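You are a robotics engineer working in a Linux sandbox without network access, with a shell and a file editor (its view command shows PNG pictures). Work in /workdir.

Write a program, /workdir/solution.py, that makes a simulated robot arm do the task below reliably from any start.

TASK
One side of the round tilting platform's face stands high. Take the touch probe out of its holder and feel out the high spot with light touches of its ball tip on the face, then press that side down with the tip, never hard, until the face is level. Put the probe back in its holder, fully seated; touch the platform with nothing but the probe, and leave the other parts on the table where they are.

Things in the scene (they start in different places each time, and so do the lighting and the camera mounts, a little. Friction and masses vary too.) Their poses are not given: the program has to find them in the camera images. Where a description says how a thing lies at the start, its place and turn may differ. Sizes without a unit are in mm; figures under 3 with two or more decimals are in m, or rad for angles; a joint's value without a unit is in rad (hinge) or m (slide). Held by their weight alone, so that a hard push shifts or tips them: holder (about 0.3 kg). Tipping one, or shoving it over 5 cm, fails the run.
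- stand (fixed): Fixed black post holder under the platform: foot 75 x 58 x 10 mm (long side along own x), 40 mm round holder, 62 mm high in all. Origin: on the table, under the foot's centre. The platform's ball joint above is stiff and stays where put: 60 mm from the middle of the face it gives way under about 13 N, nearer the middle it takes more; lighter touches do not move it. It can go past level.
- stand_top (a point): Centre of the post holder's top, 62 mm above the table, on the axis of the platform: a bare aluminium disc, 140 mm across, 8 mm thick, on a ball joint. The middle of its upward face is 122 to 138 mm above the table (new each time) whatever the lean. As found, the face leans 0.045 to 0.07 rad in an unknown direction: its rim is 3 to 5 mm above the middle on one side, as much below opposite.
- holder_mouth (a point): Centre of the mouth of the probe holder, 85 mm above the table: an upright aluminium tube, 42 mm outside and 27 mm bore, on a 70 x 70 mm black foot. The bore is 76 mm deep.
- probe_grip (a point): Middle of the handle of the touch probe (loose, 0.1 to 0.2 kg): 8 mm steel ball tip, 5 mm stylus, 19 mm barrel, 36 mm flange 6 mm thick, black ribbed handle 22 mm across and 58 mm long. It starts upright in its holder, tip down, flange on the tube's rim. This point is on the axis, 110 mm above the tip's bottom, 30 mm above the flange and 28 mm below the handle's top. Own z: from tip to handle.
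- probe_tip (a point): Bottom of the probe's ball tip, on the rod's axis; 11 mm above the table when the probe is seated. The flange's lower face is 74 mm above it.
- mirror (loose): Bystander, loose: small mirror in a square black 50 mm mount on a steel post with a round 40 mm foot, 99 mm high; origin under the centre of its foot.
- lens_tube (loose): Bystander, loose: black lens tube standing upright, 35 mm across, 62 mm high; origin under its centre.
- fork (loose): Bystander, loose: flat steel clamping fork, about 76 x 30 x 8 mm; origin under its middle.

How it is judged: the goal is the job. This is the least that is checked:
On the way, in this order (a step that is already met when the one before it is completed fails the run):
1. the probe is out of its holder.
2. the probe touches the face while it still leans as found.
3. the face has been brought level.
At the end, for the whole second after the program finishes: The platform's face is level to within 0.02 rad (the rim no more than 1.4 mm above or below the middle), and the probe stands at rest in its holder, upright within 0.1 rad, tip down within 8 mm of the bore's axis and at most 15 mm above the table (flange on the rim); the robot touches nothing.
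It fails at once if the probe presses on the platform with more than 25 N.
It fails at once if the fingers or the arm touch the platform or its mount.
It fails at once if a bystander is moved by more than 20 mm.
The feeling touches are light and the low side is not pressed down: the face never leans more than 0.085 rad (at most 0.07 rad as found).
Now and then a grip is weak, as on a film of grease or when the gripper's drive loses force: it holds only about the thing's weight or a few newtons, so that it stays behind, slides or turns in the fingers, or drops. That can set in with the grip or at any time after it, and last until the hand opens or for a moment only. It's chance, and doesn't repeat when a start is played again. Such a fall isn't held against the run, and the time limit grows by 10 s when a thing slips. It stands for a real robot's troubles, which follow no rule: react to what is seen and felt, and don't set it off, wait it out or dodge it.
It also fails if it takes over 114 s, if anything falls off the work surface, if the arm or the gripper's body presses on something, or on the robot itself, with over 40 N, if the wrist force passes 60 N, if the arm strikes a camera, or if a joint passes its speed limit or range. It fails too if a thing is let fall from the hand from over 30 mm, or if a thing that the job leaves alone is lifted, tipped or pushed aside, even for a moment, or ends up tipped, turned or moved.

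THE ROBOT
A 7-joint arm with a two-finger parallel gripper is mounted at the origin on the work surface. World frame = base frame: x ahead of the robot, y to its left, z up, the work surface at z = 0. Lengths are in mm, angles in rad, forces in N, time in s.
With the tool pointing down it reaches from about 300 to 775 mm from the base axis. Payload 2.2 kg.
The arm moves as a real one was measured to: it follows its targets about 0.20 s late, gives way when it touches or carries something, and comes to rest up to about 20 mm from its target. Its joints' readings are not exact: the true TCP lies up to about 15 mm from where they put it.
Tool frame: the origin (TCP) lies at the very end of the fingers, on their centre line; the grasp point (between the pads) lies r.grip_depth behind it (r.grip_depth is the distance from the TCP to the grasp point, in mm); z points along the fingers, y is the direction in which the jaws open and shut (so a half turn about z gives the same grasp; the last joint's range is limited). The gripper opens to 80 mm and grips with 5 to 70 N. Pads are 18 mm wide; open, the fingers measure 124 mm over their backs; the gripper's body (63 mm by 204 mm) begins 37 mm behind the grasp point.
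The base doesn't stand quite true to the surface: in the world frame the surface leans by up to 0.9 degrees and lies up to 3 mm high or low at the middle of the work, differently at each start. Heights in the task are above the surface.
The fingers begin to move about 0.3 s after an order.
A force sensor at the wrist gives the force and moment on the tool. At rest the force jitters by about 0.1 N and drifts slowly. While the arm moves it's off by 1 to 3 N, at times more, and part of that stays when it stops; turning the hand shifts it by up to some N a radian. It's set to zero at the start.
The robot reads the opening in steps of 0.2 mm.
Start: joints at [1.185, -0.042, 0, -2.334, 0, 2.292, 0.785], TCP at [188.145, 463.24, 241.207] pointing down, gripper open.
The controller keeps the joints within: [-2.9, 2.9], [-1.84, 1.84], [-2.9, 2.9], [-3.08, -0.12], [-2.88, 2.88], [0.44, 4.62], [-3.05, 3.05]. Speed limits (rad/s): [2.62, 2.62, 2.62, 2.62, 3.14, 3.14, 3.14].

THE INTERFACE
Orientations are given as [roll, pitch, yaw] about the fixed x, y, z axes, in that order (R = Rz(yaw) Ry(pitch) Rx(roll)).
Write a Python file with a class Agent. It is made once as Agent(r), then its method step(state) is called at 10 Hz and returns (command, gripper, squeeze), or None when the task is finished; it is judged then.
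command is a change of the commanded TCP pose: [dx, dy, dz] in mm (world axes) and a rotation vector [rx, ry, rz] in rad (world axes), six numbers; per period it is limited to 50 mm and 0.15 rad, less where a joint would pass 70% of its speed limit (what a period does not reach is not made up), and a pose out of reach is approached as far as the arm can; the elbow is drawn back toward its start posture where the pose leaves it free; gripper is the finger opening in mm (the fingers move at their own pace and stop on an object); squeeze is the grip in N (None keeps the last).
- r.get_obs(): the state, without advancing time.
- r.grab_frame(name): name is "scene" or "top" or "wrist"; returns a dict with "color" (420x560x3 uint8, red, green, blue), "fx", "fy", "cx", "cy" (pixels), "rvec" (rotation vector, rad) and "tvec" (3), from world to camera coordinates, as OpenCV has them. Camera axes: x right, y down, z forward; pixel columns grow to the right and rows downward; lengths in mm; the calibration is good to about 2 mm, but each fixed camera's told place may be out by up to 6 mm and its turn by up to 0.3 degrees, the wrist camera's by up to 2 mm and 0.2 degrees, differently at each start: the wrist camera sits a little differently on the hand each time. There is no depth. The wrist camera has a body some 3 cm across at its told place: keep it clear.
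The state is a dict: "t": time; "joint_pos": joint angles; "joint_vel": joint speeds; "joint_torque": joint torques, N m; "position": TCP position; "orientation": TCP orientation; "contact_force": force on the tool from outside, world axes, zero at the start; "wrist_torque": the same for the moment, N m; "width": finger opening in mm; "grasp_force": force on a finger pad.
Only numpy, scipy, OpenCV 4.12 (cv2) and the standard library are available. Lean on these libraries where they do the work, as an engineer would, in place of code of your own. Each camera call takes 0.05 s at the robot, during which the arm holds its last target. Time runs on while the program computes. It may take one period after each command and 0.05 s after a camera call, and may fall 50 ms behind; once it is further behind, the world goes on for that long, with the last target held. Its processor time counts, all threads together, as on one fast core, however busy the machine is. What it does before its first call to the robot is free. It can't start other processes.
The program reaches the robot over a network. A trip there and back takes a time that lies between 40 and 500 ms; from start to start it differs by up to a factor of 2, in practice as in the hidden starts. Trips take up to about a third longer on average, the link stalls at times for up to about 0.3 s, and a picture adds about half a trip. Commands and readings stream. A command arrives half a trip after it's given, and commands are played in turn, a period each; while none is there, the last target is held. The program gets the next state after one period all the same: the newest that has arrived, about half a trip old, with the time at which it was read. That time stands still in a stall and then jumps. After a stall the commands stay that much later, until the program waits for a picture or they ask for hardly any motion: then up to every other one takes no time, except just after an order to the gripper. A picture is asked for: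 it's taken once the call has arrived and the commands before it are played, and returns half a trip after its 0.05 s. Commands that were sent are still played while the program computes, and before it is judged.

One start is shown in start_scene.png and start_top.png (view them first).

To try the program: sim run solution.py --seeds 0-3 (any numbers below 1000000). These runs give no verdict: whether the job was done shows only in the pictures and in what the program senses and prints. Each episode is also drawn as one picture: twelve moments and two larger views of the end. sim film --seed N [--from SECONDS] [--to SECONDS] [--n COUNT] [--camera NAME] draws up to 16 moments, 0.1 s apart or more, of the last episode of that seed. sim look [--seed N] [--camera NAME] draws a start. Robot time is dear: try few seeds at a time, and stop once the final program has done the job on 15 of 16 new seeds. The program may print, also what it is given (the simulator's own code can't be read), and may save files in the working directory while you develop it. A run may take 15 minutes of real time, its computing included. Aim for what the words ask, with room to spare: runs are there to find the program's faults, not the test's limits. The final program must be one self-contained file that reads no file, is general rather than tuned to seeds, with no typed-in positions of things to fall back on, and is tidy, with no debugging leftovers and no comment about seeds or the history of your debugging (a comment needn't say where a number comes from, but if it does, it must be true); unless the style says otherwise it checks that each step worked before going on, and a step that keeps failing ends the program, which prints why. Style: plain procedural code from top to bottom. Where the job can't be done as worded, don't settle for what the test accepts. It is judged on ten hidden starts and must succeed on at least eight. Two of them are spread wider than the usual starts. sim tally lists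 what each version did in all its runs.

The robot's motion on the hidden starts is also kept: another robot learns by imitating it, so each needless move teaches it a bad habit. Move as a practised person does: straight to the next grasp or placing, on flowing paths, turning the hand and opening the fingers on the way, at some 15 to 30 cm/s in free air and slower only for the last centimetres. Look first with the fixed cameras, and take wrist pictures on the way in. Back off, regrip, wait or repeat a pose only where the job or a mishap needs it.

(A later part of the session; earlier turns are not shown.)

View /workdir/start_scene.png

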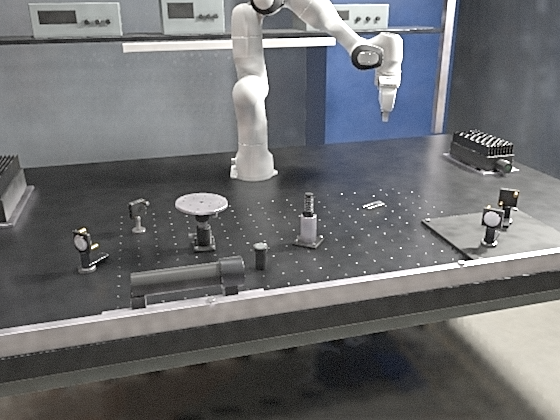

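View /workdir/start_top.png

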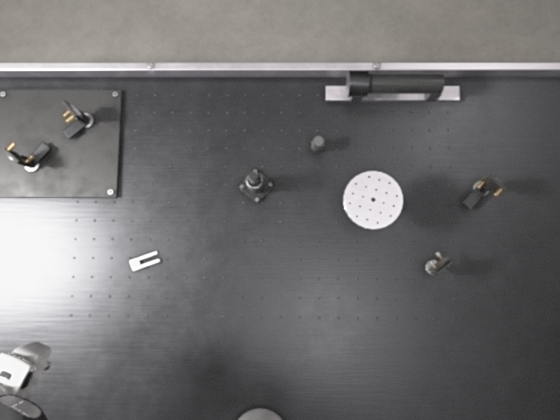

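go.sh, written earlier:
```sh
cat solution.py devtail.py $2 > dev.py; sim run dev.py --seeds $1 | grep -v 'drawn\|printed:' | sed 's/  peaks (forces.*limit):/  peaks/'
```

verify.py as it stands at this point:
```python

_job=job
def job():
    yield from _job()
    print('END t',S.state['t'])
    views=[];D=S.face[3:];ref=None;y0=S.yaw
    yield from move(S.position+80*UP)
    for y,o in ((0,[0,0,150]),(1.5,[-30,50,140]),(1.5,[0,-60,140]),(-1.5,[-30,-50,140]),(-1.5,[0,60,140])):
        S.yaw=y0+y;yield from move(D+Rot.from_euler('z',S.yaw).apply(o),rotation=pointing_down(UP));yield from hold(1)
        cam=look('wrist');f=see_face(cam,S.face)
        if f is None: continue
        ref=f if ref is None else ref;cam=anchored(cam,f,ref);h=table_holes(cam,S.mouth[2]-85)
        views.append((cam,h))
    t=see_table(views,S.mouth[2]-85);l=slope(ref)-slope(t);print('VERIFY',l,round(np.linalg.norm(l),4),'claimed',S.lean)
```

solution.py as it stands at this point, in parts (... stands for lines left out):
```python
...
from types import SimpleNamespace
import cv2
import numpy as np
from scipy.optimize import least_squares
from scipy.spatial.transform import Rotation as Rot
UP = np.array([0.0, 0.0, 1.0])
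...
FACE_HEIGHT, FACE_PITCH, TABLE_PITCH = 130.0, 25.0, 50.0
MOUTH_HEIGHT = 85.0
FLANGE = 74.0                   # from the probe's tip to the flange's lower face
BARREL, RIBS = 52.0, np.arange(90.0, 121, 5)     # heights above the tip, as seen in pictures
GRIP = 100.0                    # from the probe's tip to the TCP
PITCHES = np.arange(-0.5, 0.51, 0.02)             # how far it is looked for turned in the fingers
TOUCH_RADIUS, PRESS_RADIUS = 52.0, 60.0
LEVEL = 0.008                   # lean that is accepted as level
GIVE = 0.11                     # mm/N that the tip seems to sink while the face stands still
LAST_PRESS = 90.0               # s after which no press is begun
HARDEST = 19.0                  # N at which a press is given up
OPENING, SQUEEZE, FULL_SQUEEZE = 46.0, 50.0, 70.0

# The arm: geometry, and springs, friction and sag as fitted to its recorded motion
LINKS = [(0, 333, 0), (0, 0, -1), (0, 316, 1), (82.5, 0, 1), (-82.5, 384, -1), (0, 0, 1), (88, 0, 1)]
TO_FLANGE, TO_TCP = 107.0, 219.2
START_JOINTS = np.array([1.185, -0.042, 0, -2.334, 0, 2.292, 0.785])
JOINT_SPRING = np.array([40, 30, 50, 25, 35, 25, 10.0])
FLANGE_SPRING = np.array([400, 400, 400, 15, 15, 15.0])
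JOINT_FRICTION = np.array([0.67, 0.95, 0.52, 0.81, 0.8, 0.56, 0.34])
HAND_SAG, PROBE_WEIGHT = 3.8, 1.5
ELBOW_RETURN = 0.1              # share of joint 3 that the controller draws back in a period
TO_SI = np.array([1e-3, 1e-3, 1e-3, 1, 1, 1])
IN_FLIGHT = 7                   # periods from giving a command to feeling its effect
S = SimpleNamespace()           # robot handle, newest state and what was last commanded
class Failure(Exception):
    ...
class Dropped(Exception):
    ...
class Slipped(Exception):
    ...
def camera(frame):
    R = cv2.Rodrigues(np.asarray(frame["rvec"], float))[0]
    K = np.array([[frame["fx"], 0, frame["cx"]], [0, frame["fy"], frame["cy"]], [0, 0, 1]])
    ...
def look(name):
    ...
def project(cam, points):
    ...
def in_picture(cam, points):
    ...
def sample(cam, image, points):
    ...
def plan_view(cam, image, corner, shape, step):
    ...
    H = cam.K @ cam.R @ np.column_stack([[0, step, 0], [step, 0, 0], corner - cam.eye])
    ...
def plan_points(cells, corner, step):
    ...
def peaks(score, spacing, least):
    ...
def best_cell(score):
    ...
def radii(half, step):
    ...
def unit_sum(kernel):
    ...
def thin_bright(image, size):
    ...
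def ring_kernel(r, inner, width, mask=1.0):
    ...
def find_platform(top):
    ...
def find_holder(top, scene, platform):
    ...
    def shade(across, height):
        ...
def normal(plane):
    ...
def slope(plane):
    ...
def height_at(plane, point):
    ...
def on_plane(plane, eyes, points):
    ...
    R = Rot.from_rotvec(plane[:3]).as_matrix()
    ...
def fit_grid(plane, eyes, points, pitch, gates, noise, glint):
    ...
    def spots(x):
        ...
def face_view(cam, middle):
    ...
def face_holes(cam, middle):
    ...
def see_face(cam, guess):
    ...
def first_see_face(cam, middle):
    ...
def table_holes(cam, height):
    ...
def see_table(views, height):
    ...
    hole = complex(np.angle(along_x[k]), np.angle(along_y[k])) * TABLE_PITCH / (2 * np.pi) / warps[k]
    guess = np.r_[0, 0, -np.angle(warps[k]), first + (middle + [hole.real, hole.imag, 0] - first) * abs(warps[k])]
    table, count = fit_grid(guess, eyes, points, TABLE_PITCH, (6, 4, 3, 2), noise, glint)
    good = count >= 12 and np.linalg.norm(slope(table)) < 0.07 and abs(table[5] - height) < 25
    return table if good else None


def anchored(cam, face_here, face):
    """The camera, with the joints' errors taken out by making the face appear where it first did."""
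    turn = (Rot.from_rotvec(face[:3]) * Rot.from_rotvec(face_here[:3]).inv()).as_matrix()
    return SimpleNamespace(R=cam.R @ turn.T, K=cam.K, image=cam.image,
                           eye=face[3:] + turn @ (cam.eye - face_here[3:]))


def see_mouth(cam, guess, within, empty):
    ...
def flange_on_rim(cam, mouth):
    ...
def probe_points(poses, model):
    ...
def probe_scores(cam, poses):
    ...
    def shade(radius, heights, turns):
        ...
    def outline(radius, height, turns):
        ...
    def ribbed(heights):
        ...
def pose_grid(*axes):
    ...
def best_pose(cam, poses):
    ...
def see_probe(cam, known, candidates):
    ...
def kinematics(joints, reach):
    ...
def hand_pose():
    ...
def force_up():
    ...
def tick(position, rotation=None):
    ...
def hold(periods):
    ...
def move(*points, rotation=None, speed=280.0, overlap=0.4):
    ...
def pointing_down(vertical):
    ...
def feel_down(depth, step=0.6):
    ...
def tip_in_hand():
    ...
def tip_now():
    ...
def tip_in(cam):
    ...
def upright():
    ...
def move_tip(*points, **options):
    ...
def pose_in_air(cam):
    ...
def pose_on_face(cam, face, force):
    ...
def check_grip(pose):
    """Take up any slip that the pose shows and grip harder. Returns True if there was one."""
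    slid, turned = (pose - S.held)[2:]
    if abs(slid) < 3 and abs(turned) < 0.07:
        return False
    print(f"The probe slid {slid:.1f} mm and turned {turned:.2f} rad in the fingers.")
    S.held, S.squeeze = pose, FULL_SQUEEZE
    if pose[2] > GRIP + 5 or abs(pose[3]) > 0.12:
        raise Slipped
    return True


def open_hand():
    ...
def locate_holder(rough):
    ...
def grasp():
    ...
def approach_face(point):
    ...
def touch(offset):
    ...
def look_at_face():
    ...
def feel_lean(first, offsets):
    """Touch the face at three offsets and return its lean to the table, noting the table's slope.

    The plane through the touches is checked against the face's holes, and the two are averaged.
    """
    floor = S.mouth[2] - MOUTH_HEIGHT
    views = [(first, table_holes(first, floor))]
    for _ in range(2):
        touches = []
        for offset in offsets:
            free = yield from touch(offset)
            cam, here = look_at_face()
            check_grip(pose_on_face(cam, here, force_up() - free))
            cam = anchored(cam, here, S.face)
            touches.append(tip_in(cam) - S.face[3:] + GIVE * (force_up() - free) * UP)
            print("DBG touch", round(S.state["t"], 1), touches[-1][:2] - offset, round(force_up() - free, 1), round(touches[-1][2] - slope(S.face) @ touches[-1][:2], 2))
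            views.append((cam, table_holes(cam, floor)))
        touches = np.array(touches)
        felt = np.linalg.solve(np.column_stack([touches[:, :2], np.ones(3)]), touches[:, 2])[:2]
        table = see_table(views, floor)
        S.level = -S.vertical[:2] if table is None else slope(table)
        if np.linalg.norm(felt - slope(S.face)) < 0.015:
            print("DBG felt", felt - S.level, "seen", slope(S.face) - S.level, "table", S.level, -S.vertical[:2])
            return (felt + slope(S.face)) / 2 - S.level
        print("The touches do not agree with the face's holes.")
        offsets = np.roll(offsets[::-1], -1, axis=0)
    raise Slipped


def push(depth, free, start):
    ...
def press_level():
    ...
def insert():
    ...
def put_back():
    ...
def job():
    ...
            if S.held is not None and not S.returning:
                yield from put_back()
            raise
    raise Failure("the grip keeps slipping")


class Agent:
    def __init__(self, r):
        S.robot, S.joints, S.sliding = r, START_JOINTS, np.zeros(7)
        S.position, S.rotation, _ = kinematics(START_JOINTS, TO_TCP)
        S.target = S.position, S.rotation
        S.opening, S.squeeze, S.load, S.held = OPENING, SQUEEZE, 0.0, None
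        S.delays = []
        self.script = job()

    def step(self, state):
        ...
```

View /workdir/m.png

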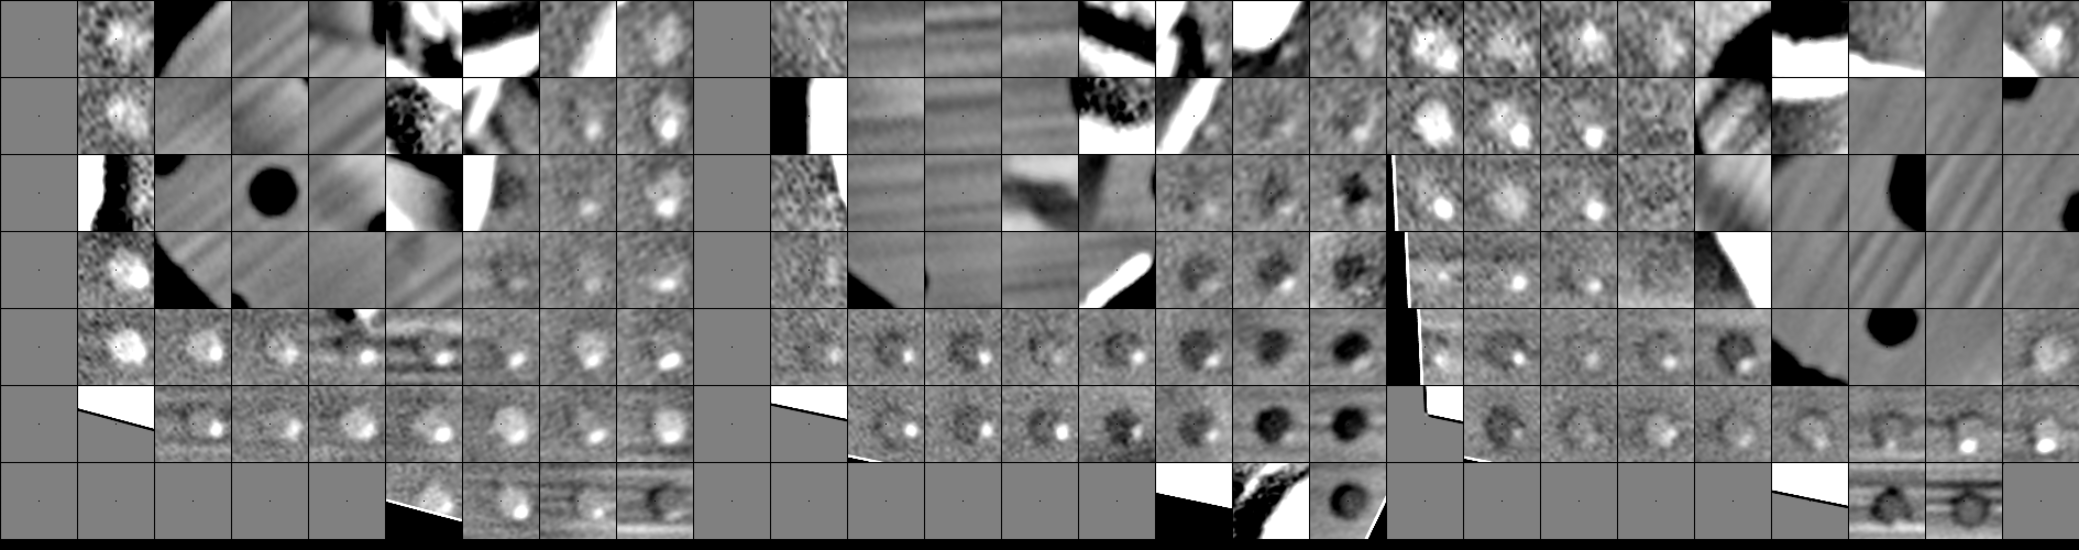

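```bash
cd /workdir; cat > t17.py <<'E'
import pickle,time
import solution as so
from solution import *
np.set_printoptions(precision=4,suppress=True,linewidth=200)
RUN=pickle.load(open('cache.pkl','rb'))
def affine(cams,t,sg,sd):
    H=[table_holes(c,t[5]) for c in cams];E=np.vstack([np.tile(c.eye,(len(h[0]),1)) for c,h in zip(cams,H)]);P,G,N=(np.concatenate(x) for x in zip(*H))
    u=(P-E)[:,:2]/(E-P)[:,2:];u=u-u.mean(0)
    sp=lambda x:on_plane(x,E,P)-G[:,None]*(x[6:8]+u@x[8:12].reshape(2,2))-(~G)[:,None]*(u@x[12:16].reshape(2,2))
    x=np.r_[t,np.zeros(10)]
    for gate in(4,2.5,2):
        n=np.round(sp(x)/50)*50;ok=np.linalg.norm(sp(x)-n,axis=1)<gate
        x=least_squares(lambda x:np.r_[((sp(x)-n)/N[:,None])[ok].ravel(),x[6:8],x[8:12]/sg,x[12:]/sd],x,loss='soft_l1',x_scale=[.01]*3+[1]*13).x
    return x[:6]
def bank(R0,RG,SG,step=.7):
    a=np.arange(-9,10)*step;X,Y=np.meshgrid(a,a,indexing='ij');C=np.stack(np.meshgrid(*[np.arange(-2,2.01,.33)]*2,indexing='ij'),-1).reshape(-1,2)
    def clean(p):
        p=p-p.mean(-1,keepdims=True);return (p-Y*(p*Y).sum((-1,-2),keepdims=True)/(Y*Y).sum()).reshape(*p.shape[:-2],-1)
    dx,dy=X-C[:,0,None,None],Y-C[:,1,None,None];nm=lambda v:v/np.linalg.norm(v,axis=-1,keepdims=True)
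    D=nm(clean(1/(1+np.exp((np.hypot(dx,dy)-R0)/.35))));an=np.arange(24)*np.pi/12
    G=np.stack([clean(np.exp(-((dx-RG*np.cos(t))**2+(dy-RG*np.sin(t))**2)/2/SG**2)) for t in an],1);G=nm(G-(G*D[:,None]).sum(-1,keepdims=True)*D[:,None])
    return np.c_[X.ravel(),Y.ravel(),0*X.ravel()],C,clean,D.astype('f4'),G.astype('f4')
def templ(cams,t,B,floor=.15,temp=4,info=False):
    grid,C,clean,D,G=B
    for it in range(2):
        E=[];P=[];Nn=[];W=[];R=Rot.from_rotvec(t[:3]);tot=[]
        for c in cams:
            nodes=np.stack(np.meshgrid(*[np.arange(-9,10)*50.]*2),-1).reshape(-1,2);p=R.apply(np.c_[nodes,0*nodes[:,0]])+t[3:];k=in_picture(c,p);p,nodes=p[k],nodes[k]
            v=sample(c,c.image,p[:,None]+R.apply(grid));z=clean(v.reshape(-1,19,19)).astype('f4')
            ex=(z@D.T)**2+np.maximum(z@G.reshape(-1,361).T,0).reshape(len(z),len(C),-1).max(-1)**2
            best=ex.max(1);var=((z*z).sum(1)-best)/340;share=best/(z*z).sum(1).clip(1e-9)
            w=np.exp((ex-best[:,None])/(2*temp*var[:,None]+1e-9));w/=w.sum(1,keepdims=True);m=w@C;d=C-m[:,None];cov=np.einsum('nc,nci,ncj->nij',w,d,d)+floor**2*np.eye(2)
            ok=(share>.3)&(np.ptp(v,axis=1)<1)&(abs(m).max(1)<1.7)
            E+=[c.eye]*ok.sum();P+=list((p+R.apply(np.c_[m,0*m[:,0]]))[ok]);Nn+=list(nodes[ok]);W+=list(np.linalg.cholesky(np.linalg.inv(cov[ok])));tot+=list(share[ok])
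        E,P,Nn,W=map(np.array,(E,P,Nn,W))
        s=least_squares(lambda x:np.einsum('ni,nij->nj',on_plane(x,E,P)-Nn,W).ravel(),t,loss='soft_l1',x_scale=[.01]*3+[1]*3);t=s.x
    return (t,len(E),np.sqrt(np.mean(s.fun**2)),np.sum(tot)) if info else t
def ev(name,fn):
    A=np.array([[slope(fn(r[k],r['t'+k])) for k in('pre','ver')] for r in RUN])
    e=np.array([slope(r['f1'])-slope(r['fv']) for r in RUN])-(A[:,0]-A[:,1]);L=np.linalg.norm([slope(r['f0']) for r in RUN]-A[:,0],axis=1)
    print(name,'mean',e.mean(0),'rms',np.sqrt((e**2).mean(0)),'max',np.sort(np.linalg.norm(e,axis=1))[-3:],'lean0',np.sort(L)[[0,1,-2,-1]]);return A
if __name__=='__main__':
    ev('base',lambda c,t:t)
    for sg,sd in((1,.01),(3,.01),(3,1)): ev(('affine',sg,sd),lambda c,t:affine(c,t,sg,sd))
    for a in((3,2.7,1.),(3.2,2.7,1.),(2.8,2.7,1.),(3,2.4,1.),(3,3,1.),(3,2.7,.8),(3,2.7,1.2)):
        B=bank(*a);print(np.mean([templ(r['pre'],r['tpre'],B,info=True)[1:] for r in RUN],0),end=' ');ev(a,lambda c,t:templ(c,t,B))
E
time python3 t17.py
```

```text
base mean [-0.0022  0.0017] rms [0.0052 0.003 ] max [0.0082 0.0092 0.0121] lean0 [0.0427 0.0447 0.0684 0.0686]
('affine', 1, 0.01) mean [-0.0024 -0.0007] rms [0.0056 0.0024] max [0.0088 0.0094 0.0122] lean0 [0.0437 0.0473 0.0681 0.0707]
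('affine', 3, 0.01) mean [-0.0027 -0.001 ] rms [0.0059 0.0026] max [0.0092 0.0105 0.0127] lean0 [0.0433 0.0466 0.0678 0.0706]
('affine', 3, 1) mean [-0.002  -0.0011] rms [0.0052 0.0025] max [0.0092 0.0095 0.0112] lean0 [0.0448 0.0469 0.0692 0.0706]
[144.4667   1.9866  94.2931] (3, 2.7, 1.0) mean [-0.0014 -0.0001] rms [0.0041 0.003 ] max [0.0057 0.0082 0.0098] lean0 [0.0441 0.05   0.0705 0.0716]
[144.8      1.9483  95.9377] (3.2, 2.7, 1.0) mean [-0.0015  0.    ] rms [0.004  0.0029] max [0.0055 0.0086 0.0093] lean0 [0.0434 0.0498 0.0701 0.0716]
[142.7333   2.0138  91.2651] (2.8, 2.7, 1.0) mean [-0.0009  0.    ] rms [0.0039 0.0031] max [0.0057 0.0065 0.0094] lean0 [0.045  0.0503 0.0705 0.0726]
[141.9333   1.9886  92.2219] (3, 2.4, 1.0) mean [-0.0005  0.0001] rms [0.0038 0.0029] max [0.0062 0.0071 0.0081] lean0 [0.0445 0.0515 0.0716 0.0729]
[144.6667   2.0096  94.6221] (3, 3, 1.0) mean [-0.0021  0.0002] rms [0.0041 0.0032] max [0.0054 0.0078 0.0099] lean0 [0.0435 0.0493 0.0713 0.0714]
[139.2      2.0174  88.3727] (3, 2.7, 0.8) mean [-0.0013  0.0005] rms [0.0039 0.0031] max [0.0063 0.0068 0.0087] lean0 [0.0438 0.0501 0.0702 0.0725]
[146.6667   1.9849  96.5239] (3, 2.7, 1.2) mean [-0.0012  0.0001] rms [0.004 0.003] max [0.0057 0.0076 0.0097] lean0 [0.044  0.0495 0.0711 0.0718]

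real	1m50.587s
user	3m45.871s
sys	0m5.305s
```

```bash
cd /workdir; cat > t18.py <<'E'
import os;os.environ['OPENBLAS_NUM_THREADS']='1'
from t17 import *
import t17,inspect
src=inspect.getsource(templ).replace('def templ(cams,t,B,floor=.15,temp=4,info=False):','def meas(cams,t,B,floor,temp):').replace('        s=least_squares','        return E,P,Nn,W\n        s=least_squares');exec(src)
def tied(r,t,B,d,fl,tp):
    c=r['last'];p0=r['f0'][3:]-d*normal(r['f0']);p1=r['f1'][3:]-d*normal(r['f1']);A=Rot.identity()
    for it in range(2):
        c2=SimpleNamespace(R=c.R@A.as_matrix().T,K=c.K,image=c.image,eye=p0+A.apply(c.eye-p1));E,P,N,W=meas([c2],t,B,fl,tp)
        f=lambda x:np.einsum('ni,nij->nj',on_plane(t,p0+Rot.from_rotvec(x).apply(E-p0),p0+Rot.from_rotvec(x).apply(P-p0))-N,W).ravel()
        A=Rot.from_rotvec(least_squares(f,np.zeros(3),loss='soft_l1').x)*A
    n=A.apply(normal(r['f1']));return -n[:2]/n[2]-slope(t)
for a,fl,tp in(((3,2.5,1.),.15,4),((3,2.5,1.),.25,8),((3,2.5,1.),.1,12),((3,2.2,1.),.2,8)):
    B=bank(*a);t0=time.process_time();T=[[templ(r[k],r['t'+k],B,fl,tp) for k in('pre','ver')] for r in RUN];print(a,fl,tp,(time.process_time()-t0)/len(RUN)/2)
    lv=np.array([slope(r['fv'])-slope(t[1]) for r,t in zip(RUN,T)])
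    for d in (None,20,25,30):
        e=np.array([slope(r['f1'])-slope(t[0]) if d is None else tied(r,t[0],B,d,fl,tp) for r,t in zip(RUN,T)])-lv
        print('  ',d,e.mean(0),np.sqrt((e**2).mean(0)),np.sort(np.linalg.norm(e,axis=1))[-3:])
    print('   true final',np.linalg.norm(lv,axis=1),'lean0',np.sort([np.linalg.norm(slope(r['f0'])-slope(t[0])) for r,t in zip(RUN,T)])[[0,1,-2,-1]])
E
python3 t18.py
```

```text
(3, 2.5, 1.0) 0.15 4 0.11614878063333332
   None [-0.0007  0.0002] [0.0039 0.003 ] [0.0061 0.0074 0.0087]
   20 [ 0.002  -0.0003] [0.0043 0.002 ] [0.0063 0.0065 0.0079]
   25 [ 0.0017 -0.0004] [0.0038 0.002 ] [0.0055 0.0061 0.0066]
   30 [ 0.0013 -0.0004] [0.0037 0.0025] [0.006  0.006  0.0065]
   true final [0.0101 0.0059 0.0076 0.0032 0.0098 0.0045 0.0142 0.005  0.0027 0.0033 0.0037 0.0119 0.0125 0.0022 0.0002] lean0 [0.0442 0.051  0.0709 0.0727]
(3, 2.5, 1.0) 0.25 8 0.18108632933333338
   None [-0.0003  0.0002] [0.0037 0.0028] [0.0056 0.0058 0.0083]
   20 [ 0.0022 -0.0002] [0.0045 0.0018] [0.007  0.0072 0.0078]
   25 [ 0.0019 -0.0003] [0.004  0.0019] [0.0057 0.0061 0.0069]
   30 [ 0.0015 -0.0004] [0.0037 0.0023] [0.0058 0.0058 0.0065]
   true final [0.0101 0.006  0.0083 0.0032 0.0098 0.0045 0.014  0.0053 0.0026 0.0034 0.0037 0.0118 0.0125 0.0022 0.0007] lean0 [0.0451 0.0512 0.072  0.0733]
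(3, 2.5, 1.0) 0.1 12 0.16820475296666668
   None [-0.0003  0.0003] [0.0036 0.0028] [0.0053 0.0061 0.0081]
   20 [ 0.0023 -0.0003] [0.0044 0.0017] [0.0064 0.0066 0.007 ]
   25 [ 0.002  -0.0004] [0.0039 0.0018] [0.006  0.0061 0.0062]
   30 [ 0.0016 -0.0004] [0.0036 0.0023] [0.0059 0.006  0.0061]
   true final [0.0102 0.0058 0.008  0.003  0.0099 0.0043 0.0134 0.0056 0.0034 0.0029 0.0035 0.0124 0.0128 0.002  0.0006] lean0 [0.0458 0.0511 0.0718 0.0734]
(3, 2.2, 1.0) 0.2 8 0.1860490176999999
   None [0.0002 0.0004] [0.0038 0.0028] [0.0062 0.0063 0.007 ]
   20 [ 0.0029 -0.0002] [0.005  0.0018] [0.0079 0.008  0.0084]
   25 [ 0.0026 -0.0003] [0.0046 0.0018] [0.0068 0.0072 0.0074]
   30 [ 0.0023 -0.0003] [0.0043 0.0022] [0.0067 0.0068 0.0072]
   true final [0.0104 0.0059 0.0083 0.0032 0.0098 0.0046 0.0136 0.0053 0.0023 0.0033 0.0036 0.0116 0.0125 0.0023 0.001 ] lean0 [0.0457 0.0511 0.0721 0.0742]
```

```bash
cd /workdir; python3 - <<'E'
s=open('solution.py').read()
def rep(a,b):
    global s
    assert s.count(a)==1,a
    s=s.replace(a,b)
rep('''def anchored(''','''def without_streaks(patches):
    """Patches of the table, flattened, less the brush marks along their rows and a ramp of light."""
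    ramp = PATCH[..., 1] / np.linalg.norm(PATCH[..., 1])
    patches = patches - patches.mean(axis=-1, keepdims=True)
    patches = patches - ramp * np.sum(patches * ramp, axis=(-1, -2), keepdims=True)
    return patches.reshape(*patches.shape[:-2], ramp.size).astype(np.float32)


def hole_shapes():
    """Orthonormal shapes of a table hole at each shift: its disc, and a glint at each place on its edge."""
    def unit(v):
        return v / np.linalg.norm(v, axis=-1, keepdims=True)

    spot = (PATCH[..., :2] - SHIFTS[:, None, None]) @ [1, 1j]
    edge = 2.5 * np.exp(2j * np.pi * np.arange(24) / 24)
    disc = unit(without_streaks(1 / (1 + np.exp((abs(spot) - 3) / 0.35))))
    glints = without_streaks(np.exp(-abs(spot[:, None] - edge[:, None, None]) ** 2 / 2))
    return disc, unit(glints - np.sum(glints * disc[:, None], axis=-1, keepdims=True) * disc[:, None])


def measure_holes(cam, table):
    """Each clear hole's eye, seen place, grid node and whitening matrix, from a disc-and-glint fit."""
    turn, (disc, glints) = Rot.from_rotvec(table[:3]), S.hole_shapes
    nodes = TABLE_PITCH * plan_points(np.indices((19, 19)).reshape(2, -1).T - 9, 0, 1)
    nodes = nodes[in_picture(cam, turn.apply(nodes) + table[3:])]
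    places = turn.apply(nodes) + table[3:]
    shades = sample(cam, cam.image, places[:, None] + turn.apply(PATCH.reshape(-1, 3)))
    patches = without_streaks(shades.reshape(-1, *PATCH.shape[:2]))
    explained = (patches @ disc.T) ** 2 + np.inner(patches, glints).max(axis=-1).clip(0) ** 2
    best, total = explained.max(axis=1, keepdims=True), np.sum(patches ** 2, axis=1, keepdims=True)
    odds = np.exp(17 * (explained - best) / (total - best + 1e-9))
    odds /= odds.sum(axis=1, keepdims=True)
    shift = odds @ SHIFTS
    apart = SHIFTS - shift[:, None]
    spread = np.einsum("nc,nci,ncj->nij", odds, apart, apart) + 0.2 ** 2 * np.eye(2)
    clear = (best > 0.3 * total)[:, 0] & (np.ptp(shades, axis=1) < 1) & (abs(shift).max(axis=1) < 1.7)
    return (np.tile(cam.eye, (clear.sum(), 1)), (places + turn.apply(plan_points(shift, 0, 1)))[clear],
            nodes[clear, :2], np.linalg.cholesky(np.linalg.inv(spread[clear])))


def refine_table(cams, table):
    for _ in range(2):
        eyes, points, nodes, white = map(np.concatenate, zip(*(measure_holes(cam, table) for cam in cams)))
        if len(points) < 25:
            break
        table = least_squares(lambda x: np.einsum("ni,nij->nj", on_plane(x, eyes, points) - nodes, white).ravel(),
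                              table, loss="soft_l1", x_scale=[0.01] * 3 + [1] * 3, ftol=1e-5).x
    return table


def anchored(''')
rep("# The arm: geometry",'''# Where a table hole is sampled, and the shifts from its expected place that are tried
PATCH = 0.7 * np.moveaxis(np.mgrid[-9:10, -9:10, 0:1], 0, -1)[:, :, 0]
SHIFTS = np.mgrid[-6:7, -6:7].reshape(2, -1).T / 3

# The arm: geometry''')
rep('''        S.level = -S.vertical[:2] if table is None else slope(table)
        if np.linalg.norm(felt - slope(S.face)) < 0.015:
''','''        if table is not None and np.linalg.norm(felt - slope(S.face)) < 0.015:
            S.level = slope(refine_table([cam for cam, _ in views], table))
''')
rep('''        print("The touches do not agree with the face's holes.")
''','''        print("The table's holes do not show." if table is None else "The touches do not fit the face.")
''')
rep('''    raise Slipped


def push''','''    if table is None:
        raise Failure("the table's holes do not show, so there is no telling what is level")
    raise Slipped


def push''')
rep('''        S.delays = []
''','''        S.delays, S.hole_shapes = [], hole_shapes()
''')
rep("    def __init__(self, r):\n","    def __init__(self, r):\n        cv2.setNumThreads(1)\n")
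open('solution.py','w').write(s)
v=open('verify.py').read().replace("t=see_table(views,S.mouth[2]-85);","t=refine_table([c for c,_ in views],see_table(views,S.mouth[2]-85));");open('verify.py','w').write(v)
E
cat > t19.py <<'E'
from t17 import *
S.hole_shapes=hole_shapes();t0=time.process_time();ev('new',refine_table);print((time.process_time()-t0)/30)
E
OPENBLAS_NUM_THREADS=1 python3 t19.py; sed -n '/^def tick/,$p' solution.py
```

```text
new mean [-0.0002  0.0002] rms [0.0036 0.0028] max [0.0056 0.0059 0.0082] lean0 [0.0457 0.051  0.072  0.0741]
0.30204275546666665
def tick(position, rotation=None):
    """Command one period, leading the wanted pose by as much as friction and sag hold the arm back."""
    rotation = S.rotation if rotation is None else rotation
    point, turn, J = kinematics(S.joints, TO_TCP)
    inverse = np.linalg.pinv(J)
    motion = inverse @ (np.r_[position - point, (rotation * turn.inv()).as_rotvec()] * TO_SI)
    motion -= ELBOW_RETURN * S.joints[2] * (np.eye(7) - inverse @ J)[2]
    S.joints = S.joints + motion
    if np.any(position != S.position):
        S.sliding = np.clip(S.sliding + np.clip(motion / 0.001, -0.7, 0.7), -1, 1)
    Jf = kinematics(S.joints, TO_FLANGE)[2]
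    compliance = J @ np.linalg.inv(np.diag(JOINT_SPRING) + Jf.T @ np.diag(FLANGE_SPRING) @ Jf)
    lead = compliance @ (JOINT_FRICTION * S.sliding + Jf[2] * (HAND_SAG + S.load)) / TO_SI
    target = position + lead[:3], Rot.from_rotvec(lead[3:]) * rotation
    command = np.r_[target[0] - S.target[0], (target[1] * S.target[1].inv()).as_rotvec()]
    S.target, S.position, S.rotation = target, position, rotation
    yield command, S.opening, S.squeeze
    if S.held is not None and S.state["width"] < 12:
        raise Dropped


def hold(periods):
    for _ in range(periods):
        yield from tick(S.position)


def move(*points, rotation=None, speed=280.0, overlap=0.4):
    """Flow through the points, rounding the corners and turning the hand on the way."""
    start, first = S.position, S.rotation
    turn = np.zeros(3) if rotation is None else (rotation * first.inv()).as_rotvec()
    legs = np.diff([start, *points], axis=0)
    length = np.linalg.norm(legs, axis=1)
    times = np.maximum(1.4 * length / speed, np.sqrt(length / 130)) + 0.01
    times *= max(1.0, 2.0 * np.linalg.norm(turn) / times.sum())
    begins = np.r_[0, np.cumsum(times[:-1] - overlap * np.minimum(times[:-1], times[1:]))]
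    total = np.max(begins + times)
    for t in np.linspace(0, total, int(np.ceil(total * 10)) + 1)[1:]:
        u = np.clip(np.r_[(t - begins) / times, t / (0.85 * total)], 0, 1)
        u = u * u * (3 - 2 * u)
        yield from tick(start + u[:-1] @ legs, Rot.from_rotvec(u[-1] * turn) * first)


def pointing_down(vertical):
    return Rot.align_vectors([vertical], [UP])[0] * Rot.from_euler("xyz", [np.pi, 0, S.yaw])


def feel_down(depth, step=0.6):
    """Creep down until the upward force rises. Returns the force before that, or None if it never does."""
    forces = []
    for _ in range(int(depth / step) + IN_FLIGHT):
        yield from tick(S.position - step * UP)
        forces.append(force_up())
        free = np.median(forces[-12:-2]) if len(forces) > 5 else S.hanging + 1.5
        if len(forces) > 1 and forces[-1] > free + 1.2 and forces[-2] > free + 0.6:
            return free if len(forces) > 5 else S.hanging
    return None


# ---------------------------------------------------------------- the probe in the hand

def tip_in_hand():
    return probe_points(S.held, np.zeros((1, 3)))[0, 0].astype(float)


def tip_now():
    position, rotation = hand_pose()
    return position + rotation.apply(tip_in_hand())


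def tip_in(cam):
    """The tip's place at the moment of a wrist picture."""
    return cam.eye + (S.mount.R @ (tip_in_hand() - S.mount.eye)) @ cam.R


def upright():
    return pointing_down(S.vertical) * Rot.from_rotvec([0, -S.held[3], 0])


def move_tip(*points, **options):
    """Move the tip through the points, with the probe upright."""
    rotation = upright()
    yield from move(*(p - rotation.apply(tip_in_hand()) for p in points), rotation=rotation, **options)


def pose_in_air(cam):
    return see_probe(cam, S.held, pose_grid(*S.held[:2], np.arange(90, 138, 1.25), PITCHES))


def pose_on_face(cam, face, force):
    """With the tip on the face, the gap at which it seems to be tells how far the probe has slid."""
    gap = (tip_in(cam) - face[3:]) @ normal(face) + GIVE * force
    length = (S.held[2] + S.robot.grip_depth) * np.cos(S.held[3]) + gap
    candidates = pose_grid(*S.held[:2], 0, PITCHES)
    candidates[:, 2] = length / np.cos(PITCHES) - S.robot.grip_depth
    pose = see_probe(cam, S.held + [0, 0, gap, 0], candidates)
    pose[2] = length / np.cos(pose[3]) - S.robot.grip_depth
    return pose


def check_grip(pose):
    """Take up any slip that the pose shows and grip harder. Returns True if there was one."""
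    slid, turned = (pose - S.held)[2:]
    if abs(slid) < 3 and abs(turned) < 0.07:
        return False
    print(f"The probe slid {slid:.1f} mm and turned {turned:.2f} rad in the fingers.")
    S.held, S.squeeze = pose, FULL_SQUEEZE
    if pose[2] > GRIP + 5 or abs(pose[3]) > 0.12:
        raise Slipped
    return True


def open_hand():
    S.opening, S.load, S.held = OPENING, 0.0, None
    for _ in range(25):
        yield from hold(1)
        if S.state["width"] > 27:
            return
    raise Failure("the hand does not open")


# ---------------------------------------------------------------- the steps

def locate_holder(rough):
    """Come in over the holder and see its mouth and the table under it."""
    for height in (125, 150, 100):
        yield from move(rough + height * UP, rotation=pointing_down(UP))
        cam = look("wrist")
        floor = rough[2] - MOUTH_HEIGHT
        table = see_table([(cam, table_holes(cam, floor))], floor)
        if table is not None:
            mouth = see_mouth(cam, np.r_[rough[:2], height_at(table, rough) + MOUTH_HEIGHT], 40, empty=False)
            if mouth is not None and flange_on_rim(cam, mouth):
                S.mouth, S.vertical = mouth, normal(table)
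                return
    raise Failure("the wrist camera does not show the probe standing in its holder")


def grasp():
    """Come down over the handle, close on it and note how it sits in the fingers."""
    place = S.mouth + (GRIP - FLANGE) * S.vertical
    way = [place + 50 * S.vertical] if S.position[2] > place[2] + 60 else []
    yield from move(*way, place, rotation=pointing_down(S.vertical), speed=150, overlap=0.6)
    S.opening, S.squeeze = 0.0, SQUEEZE
    yield from hold(7)
    cam = look("wrist")
    for _ in range(15):
        if S.state["grasp_force"] > 1 or S.state["width"] < 12:
            break
        yield from hold(1)
    if not 17 < S.state["width"] < 26:
        raise Dropped
    position, rotation = hand_pose()
    back = rotation.inv()
    S.mount = SimpleNamespace(R=cam.R @ rotation.as_matrix(), K=cam.K, eye=back.apply(cam.eye - position))
    reach, pitch = back.apply(S.mouth - position)[2] + FLANGE, back.apply(-S.vertical)[0]
    S.held, _ = best_pose(cam, pose_grid(np.arange(-7, 7.1, 0.25), np.arange(-3, 3.1, 0.5), reach, pitch))
    S.load, S.returning = PROBE_WEIGHT, False
    print("DBG grasp", position - place, S.held, _, S.state["contact_force"])


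def approach_face(point):
    """Draw the probe out, carry it to above the point and see the face."""
    hover = point + 55 * UP
    yield from move_tip(np.r_[S.mouth[:2], hover[2] - 8], hover)
    for _ in range(3):
        yield from hold(1)
        cam = look("wrist")
        S.hanging = force_up()
        check_grip(pose_in_air(cam))
        face = first_see_face(cam, S.platform) if S.face is None else see_face(cam, S.face)
        if face is not None:
            return cam, face
        yield from move_tip(S.platform + 55 * UP)
    raise Failure("the wrist camera does not show the face's holes")


def touch(offset):
    """Hop to the offset from the face's middle and touch there. Returns the force read in free air."""
    point = S.face[3:] + np.r_[offset, slope(S.face) @ offset]
    way = [point + 13 * UP, point + 4 * UP]
    if tip_now()[2] < point[2] + 12:
        way.insert(0, tip_now() + 13 * UP)
    yield from move_tip(*way, speed=200, overlap=0.65)
    free = yield from feel_down(16)
    if free is None:
        check_grip(pose_in_air(look("wrist")))
        free = yield from feel_down(8)
    if free is None:
        raise Failure("the tip does not meet the face")
    return free


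def look_at_face():
    for _ in range(3):
        cam = look("wrist")
        face = see_face(cam, S.face)
        if face is not None:
            return cam, face
    raise Failure("the wrist camera has lost the face")


def feel_lean(first, offsets):
    """Touch the face at three offsets and return its lean to the table, noting the table's slope.

    The plane through the touches is checked against the face's holes, and the two are averaged.
    """
    floor = S.mouth[2] - MOUTH_HEIGHT
    views = [(first, table_holes(first, floor))]
    for _ in range(2):
        touches = []
        for offset in offsets:
            free = yield from touch(offset)
            cam, here = look_at_face()
            check_grip(pose_on_face(cam, here, force_up() - free))
            cam = anchored(cam, here, S.face)
            touches.append(tip_in(cam) - S.face[3:] + GIVE * (force_up() - free) * UP)
            print("DBG touch", round(S.state["t"], 1), touches[-1][:2] - offset, round(force_up() - free, 1), round(touches[-1][2] - slope(S.face) @ touches[-1][:2], 2))
            views.append((cam, table_holes(cam, floor)))
        touches = np.array(touches)
        felt = np.linalg.solve(np.column_stack([touches[:, :2], np.ones(3)]), touches[:, 2])[:2]
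        table = see_table(views, floor)
        if table is not None and np.linalg.norm(felt - slope(S.face)) < 0.015:
            S.level = slope(refine_table([cam for cam, _ in views], table))
            print("DBG felt", felt - S.level, "seen", slope(S.face) - S.level, "table", S.level, -S.vertical[:2])
            return (felt + slope(S.face)) / 2 - S.level
        print("The table's holes do not show." if table is None else "The touches do not fit the face.")
        offsets = np.roll(offsets[::-1], -1, axis=0)
    if table is None:
        raise Failure("the table's holes do not show, so there is no telling what is level")
    raise Slipped


def push(depth, free, start):
    """Lean on the face, adding from start newtons up, until it has sunk by depth; then ease off.

    Returns the added push at which it stopped.
    """
    for force in np.linspace(PROBE_WEIGHT - S.load, start, 7)[1:]:
        S.load = PROBE_WEIGHT - force
        yield from hold(1)
    heights, times = [], []
    while force < 20 and force_up() - free < HARDEST:
        pressing = force_up() - free
        force += 0.16 if pressing < S.gives_at - 2 else np.clip(0.02 * depth, 0.05, 0.07)
        S.load = PROBE_WEIGHT - force
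        yield from hold(1)
        if pressing < 8 and force < start + 2:
            heights, times = [], []
        heights.append(tip_now()[2] + GIVE * force_up())
        times.append(S.state["t"])
        sunk = max(heights) - heights[-1]
        pace = (heights[-4:][0] - heights[-1]) / max(times[-1] - times[-4:][0], 0.2)
        if sunk > 0.25:
            S.gives_at = min(S.gives_at, pressing)
            if sunk + np.median(S.delays) * pace > 1.08 * depth:
                break
    print("DBG push", round(depth, 2), round(sunk, 2), round(pace, 2), round(force, 2), round(S.gives_at, 1), round(force_up() - free, 1))
    S.load += 4
    yield from hold(1)
    return force


def press_level():
    """Press the high side down, and whatever is still high after that, until the face is level.

    The joint gives way along the rows of the face's holes, so each press is made on such a row.
    """
    row = Rot.from_rotvec(S.face[:3]).apply([1, 0, 0]) @ [1, 1j, 0]
    turns = np.angle(row) + np.arange(4) * np.pi / 2
    sides = np.column_stack([np.cos(turns), np.sin(turns)])
    pressed, S.gives_at = None, np.inf
    while np.linalg.norm(S.lean) > LEVEL:
        if S.state["t"] > LAST_PRESS:
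            raise Failure(f"the face still leans {np.linalg.norm(S.lean):.3f} rad and time is running out")
        high = np.argmax(sides @ S.lean)
        if high != pressed:
            pressed, force, S.load = high, 7.0, PROBE_WEIGHT
            free = yield from touch(PRESS_RADIUS * sides[high])
        force = yield from push(PRESS_RADIUS * sides[high] @ S.lean, free, force - 0.5)
        cam, S.face = look_at_face()
        S.lean = slope(S.face) - S.level
        print("DBG press", round(S.state["t"], 1), sides[[high, high - 1]] @ S.lean, round(np.median(S.delays), 2), (tip_in(cam) - S.face[3:])[:2] - PRESS_RADIUS * sides[high], pose_on_face(cam, S.face, force_up() - free))
        if check_grip(pose_on_face(cam, S.face, force_up() - free)):
            pressed = None


def insert():
    """Lower the probe along the bore until the flange rests on the rim. Returns whether it does."""
    rotation = upright()
    end = S.mouth - (FLANGE - 5) * S.vertical - rotation.apply(tip_in_hand())
    drop = (S.position - end) @ S.vertical * S.vertical
    aside = S.position - end - drop
    for u in np.linspace(0, 1, 17)[1:]:
        yield from tick(end + (1 - np.sin(u * np.pi / 2) ** 1.5) * drop + max(0, 1 - 5 * u) * aside, rotation)
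        if force_up() > S.hanging + 5:
            return False
    felt = yield from feel_down(20, step=0.8)
    print("DBG seat", tip_now() - S.mouth, S.state["contact_force"])
    return felt is not None and (S.mouth - tip_now()) @ S.vertical > FLANGE - 9


def put_back():
    """Carry the probe to the holder, seat it and let go."""
    S.load, S.returning = PROBE_WEIGHT, True
    clear = max(tip_now()[2], S.platform[2] + 38)
    way = [np.r_[tip_now()[:2], clear], np.r_[S.mouth[:2], clear - 10]]
    for _ in range(4):
        yield from move_tip(*way, S.mouth + 22 * S.vertical, overlap=0.5)
        way = []
        yield from hold(1)
        cam = look("wrist")
        S.held = pose_in_air(cam)
        mouth = see_mouth(cam, S.mouth, 12, empty=True)
        print("DBG mouth", mouth - S.mouth, S.held)
        S.mouth = S.mouth if mouth is None else mouth
        if (yield from insert()):
            yield from open_hand()
            return
    raise Failure("the probe does not go into the holder")


def job():
    top, scene = look("top"), look("scene")
    platform = find_platform(top)
    holder = find_holder(top, scene, platform)
    S.yaw = np.angle((platform + holder) @ [1, 1j, 0])
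    turns = S.yaw + np.array([1.1, np.pi, -1.1]) * (1 if np.cross(platform, holder)[2] > 0 else -1)
    offsets = TOUCH_RADIUS * np.column_stack([np.cos(turns), np.sin(turns)])

    yield from locate_holder(holder)
    S.platform = platform + S.mouth - holder
    S.face = S.lean = None
    for _ in range(4):
        try:
            yield from grasp()
            cam, S.face = yield from approach_face(S.platform + np.r_[offsets[0], 0])
            if S.lean is None:
                S.lean = yield from feel_lean(cam, offsets)
                print(f"The face leans {np.linalg.norm(S.lean):.3f} rad.")
            yield from press_level()
            yield from put_back()
            yield from move(S.position + 65 * UP)
            print(f"Done: the face leans {np.linalg.norm(S.lean):.3f} rad and the probe is seated.")
            return
        except Slipped:
            yield from put_back()
        except Dropped:
            print("The fingers have lost the probe.")
            S.opening, S.load, S.held = OPENING, 0.0, None
            yield from locate_holder(S.mouth)
        except Failure:
            if S.held is not None and not S.returning:
                yield from put_back()
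            raise
    raise Failure("the grip keeps slipping")


class Agent:
    def __init__(self, r):
        cv2.setNumThreads(1)
        S.robot, S.joints, S.sliding = r, START_JOINTS, np.zeros(7)
        S.position, S.rotation, _ = kinematics(START_JOINTS, TO_TCP)
        S.target = S.position, S.rotation
        S.opening, S.squeeze, S.load, S.held = OPENING, SQUEEZE, 0.0, None
        S.delays, S.hole_shapes = [], hole_shapes()
        self.script = job()

    def step(self, state):
        S.state = state
        try:
            return next(self.script, None)
        except Failure as failure:
            print("Stopped:", failure)
            return None
```

```bash
cd /workdir; python3 - <<'E'
s=open('solution.py').read()
def rep(a,b):
    global s
    assert s.count(a)==1,a
    s=s.replace(a,b)
rep('''    pressed, S.gives_at = None, np.inf
    while np.linalg.norm(S.lean) > LEVEL:
        if S.state["t"] > LAST_PRESS:
            raise Failure(f"the face still leans {np.linalg.norm(S.lean):.3f} rad and time is running out")
''','''    pressed, S.gives_at = None, np.inf
    for _ in range(7):
        if is_level() or S.state["t"] > LAST_PRESS:
            break
''')
rep('''            pressed = None


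def insert''','''            pressed, S.gives_at = None, np.inf
    if not is_level():
        raise Failure(f"the face still leans {np.linalg.norm(S.lean):.3f} rad after repeated presses")


def insert''')
rep('''def press_level():''','''def is_level():
    return S.lean is not None and np.linalg.norm(S.lean) < LEVEL


def press_level():''')
rep("    S.load, S.returning = PROBE_WEIGHT, False\n","    S.load = PROBE_WEIGHT\n")
rep("    S.load, S.returning = PROBE_WEIGHT, True\n","    S.load = PROBE_WEIGHT\n")
rep('''            if mouth is not None and flange_on_rim(cam, mouth):
                S.mouth, S.vertical = mouth, normal(table)
                return
''','''            if mouth is not None and flange_on_rim(cam, mouth):
                S.mouth, S.vertical = mouth, normal(table)
                return
''')
a=s.index('def job():');b=s.index('    def step(')
s=s[:a]+'''def use_probe(offsets):
    """One outing of the probe, which ends in its holder. Returns what went wrong at the face, if anything."""
    trouble = None
    yield from grasp()
    try:
        cam, S.face = yield from approach_face(S.platform + np.r_[offsets[0], 0])
        if S.lean is None:
            S.lean = yield from feel_lean(cam, offsets)
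            print(f"The face leans {np.linalg.norm(S.lean):.3f} rad.")
        yield from press_level()
    except Slipped:
        print("Taking the probe back to its holder.")
    except Failure as failure:
        trouble = failure
    yield from put_back()
    if trouble or is_level():
        yield from move(S.position + 65 * UP)
    return trouble


def job():
    top, scene = look("top"), look("scene")
    platform = find_platform(top)
    holder = find_holder(top, scene, platform)
    S.yaw = np.angle((platform + holder) @ [1, 1j, 0])
    turns = S.yaw + np.array([1.1, np.pi, -1.1]) * (1 if np.cross(platform, holder)[2] > 0 else -1)
    offsets = TOUCH_RADIUS * np.column_stack([np.cos(turns), np.sin(turns)])

    yield from locate_holder(holder)
    S.platform = platform + S.mouth - holder
    for _ in range(4):
        try:
            trouble = yield from use_probe(offsets)
            if trouble:
                raise trouble
        except Dropped:
            print("The fingers have lost the probe.")
            S.opening, S.load, S.held = OPENING, 0.0, None
            yield from locate_holder(S.mouth)
        if is_level():
            print(f"Done: the face leans {np.linalg.norm(S.lean):.3f} rad and the probe is seated.")
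            return
    raise Failure("the grip keeps slipping")


class Agent:
    def __init__(self, r):
        cv2.setNumThreads(1)
        S.robot, S.delays, S.hole_shapes = r, [], hole_shapes()
        S.joints, S.sliding = START_JOINTS, np.zeros(7)     # wanted posture; which way each joint last slid
        S.position, S.rotation, _ = kinematics(START_JOINTS, TO_TCP)        # wanted pose
        S.target = S.position, S.rotation                   # commanded pose
        S.opening, S.squeeze = OPENING, SQUEEZE
        S.load = 0.0                                        # N pulling the hand down; negative to press
        S.held = S.face = S.lean = None                     # probe's pose in the fingers; face's plane and lean
        self.script = job()

'''+s[b:]
rep("# The arm: geometry, and springs, friction and sag as fitted to its recorded motion","# The arm: its geometry, and a model of its springs, friction and sag")
open('solution.py','w').write(s)
E
cat > inj_a.py <<'E'

_g=grasp;N=[0]
def grasp():
    N[0]+=1
    if N[0]>1: return (yield from _g())
    m=S.mouth;S.mouth=m+14*UP;yield from _g();S.mouth=m;S.held[:2]=1.5,0
E
cat > inj_b.py <<'E'

_g=grasp;N=[0]
def grasp():
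    N[0]+=1
    if N[0]>1: return (yield from _g())
    m,v=S.mouth,S.vertical;S.vertical=Rot.from_rotvec(.2*np.array([-np.sin(S.yaw),np.cos(S.yaw),0])).apply(v);S.mouth=m+35*v-35*S.vertical
    yield from _g();S.mouth,S.vertical=m,v;S.held[:2]=1.5,0;S.held[3]=0
    yield from move(S.position+100*UP)
E
cat > inj_c.py <<'E'

_p=push;N=[0]
def push(*a):
    N[0]+=1
    if N[0]==1: S.squeeze=5.
    return (yield from _p(*a))
E
sh go.sh 25 inj_a.py; sh go.sh 26 inj_b.py; sh go.sh 27 inj_c.py
```

```text
seed 25: ran (50.11 s, 0.51 s of it while the program computed)
  peaks {'wrist_N': 12.61, 'joint_speed': 0.23}
    DBG grasp [-1.1915  0.7115 -3.467 ] [ 0.     -1.     96.5459  0.0035] 0.47418088 [-0.5527  0.722   1.9317]
    The probe slid 14.0 mm and turned 0.00 rad in the fingers.
    Taking the probe back to its holder.
    DBG mouth [0.1923 1.0585 0.    ] [  1.5    0.   110.75  -0.01]
    DBG seat [ -0.6731  -1.4468 -74.2862] [-0.1907  0.4461  0.5763]
    DBG grasp [-0.7462  1.6301  0.3716] [  1.5     -1.     100.42    -0.0044] 0.73038816 [-0.3078  0.0972  0.4381]
    DBG touch 23.6 [ 0.3795 -0.8398] 2.8 0.53
    DBG touch 26.4 [ 1.3925 -0.8303] 2.6 0.39
    DBG touch 29.6 [-2.8543 -0.8587] 2.3 0.49
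    DBG felt [0.0033 0.0625] seen [0.002  0.0635] table [ 0.0062 -0.0189] [-0.0006 -0.0239]
    The face leans 0.063 rad.
    DBG push 3.78 3.5 1.52 15.18 13.3 13.5
    DBG press 39.9 [-0.0018  0.0042] 0.45 [ 0.6503 -2.1385] [  1.5     -1.     100.7397   0.0156]
    DBG mouth [-0.0941  0.0021  0.    ] [  1.5     -1.     100.42     0.0006]
    DBG seat [ -0.5826  -1.0717 -73.8859] [0.0171 0.4182 0.3065]
    Done: the face leans 0.005 rad and the probe is seated.
    data/run_220988528.pkl
1 run
seed 26: ran (48.5 s, 0.6 s of it while the program computed)
  peaks {'wrist_N': 12.28, 'joint_speed': 0.29}
    DBG grasp [-2.9338  0.3173 -1.9236] [-0.75    0.     97.5749  0.0058] 0.5148592 [-0.3213  0.185   0.4989]
    The probe slid 1.4 mm and turned 0.22 rad in the fingers.
    Taking the probe back to its holder.
    DBG mouth [-0.9124  0.9159  0.    ] [ 1.5   0.   99.75  0.21]
    DBG seat [  1.0965  -1.8842 -76.0638] [-0.3737 -0.0724  0.3166]
    DBG grasp [ 1.6616 -0.4185  0.1748] [ -0.25     0.     100.1364   0.0026] 0.75256264 [ 0.2023 -0.1219  0.0891]
    DBG touch 23.4 [-0.0548 -0.7957] 2.1 0.81
    DBG touch 26.1 [ 1.3952 -0.8773] 2.4 0.7
    DBG touch 29.1 [-1.7249 -1.9838] 2.1 0.4
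    DBG felt [0.0602 0.0125] seen [0.0616 0.0169] table [ 0.0122 -0.0097] [ 0.0203 -0.0206]
    The face leans 0.063 rad.
    DBG push 3.74 3.63 1.21 14.12 13.5 13.7
    DBG press 38.7 [-0.0015  0.0035] 0.38 [-1.4725 -3.3879] [ -0.25     0.     100.2587   0.0126]
    DBG mouth [0.6455 1.2694 0.    ] [ -0.25     0.     100.1364   0.0026]
    DBG seat [ -0.2101  -1.6006 -73.8422] [-0.3509 -0.0738 -0.0602]
    Done: the face leans 0.004 rad and the probe is seated.
    data/run_221105296.pkl
1 run
seed 27: ran (53.15 s, 0.81 s of it while the program computed)
  peaks {'wrist_N': 12.26, 'joint_speed': 0.18}
    DBG grasp [-2.2302 -0.4511 -2.0715] [ 2.      2.     97.9988  0.0045] 0.71247035 [-0.8904 -0.4141  1.4725]
    DBG touch 11.6 [ 0.8911 -0.6153] 2.7 0.09
    DBG touch 14.8 [ 1.6425 -0.0058] 3.2 0.0
    DBG touch 18.4 [0.9597 1.1569] 2.6 -0.27
    DBG felt [ 0.0239 -0.0587] seen [ 0.0251 -0.0627] table [ 0.029  -0.0031] [0.0331 0.0079]
    The face leans 0.065 rad.
    DBG push 3.93 1.96 6.75 11.12 11.1 11.2
    DBG press 25.1 [0.0734 0.0032] 0.52 [1.5951 0.706 ] [ 2.      2.     94.6114  0.0195]
    The probe slid -3.4 mm and turned 0.01 rad in the fingers.
    DBG push 4.4 4.36 1.29 14.59 13.3 13.6
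    DBG press 35.2 [-0.0084  0.0053] 0.52 [-0.5553 -0.1006] [ 2.      2.     94.8787  0.0145]
    DBG push 0.51 0.39 0.59 11.39 12.9 13.0
    DBG press 43.1 [0.0047 0.0006] 0.52 [-0.3063 -1.009 ] [ 2.      2.     94.618   0.0095]
    DBG mouth [ 0.3037 -0.0565  0.    ] [ 2.      2.     94.8614  0.0145]
    DBG seat [  0.7775  -0.1206 -73.8914] [-0.7324 -0.1614  0.0312]
    Done: the face leans 0.005 rad and the probe is seated.
    data/run_221178851.pkl
1 run
```

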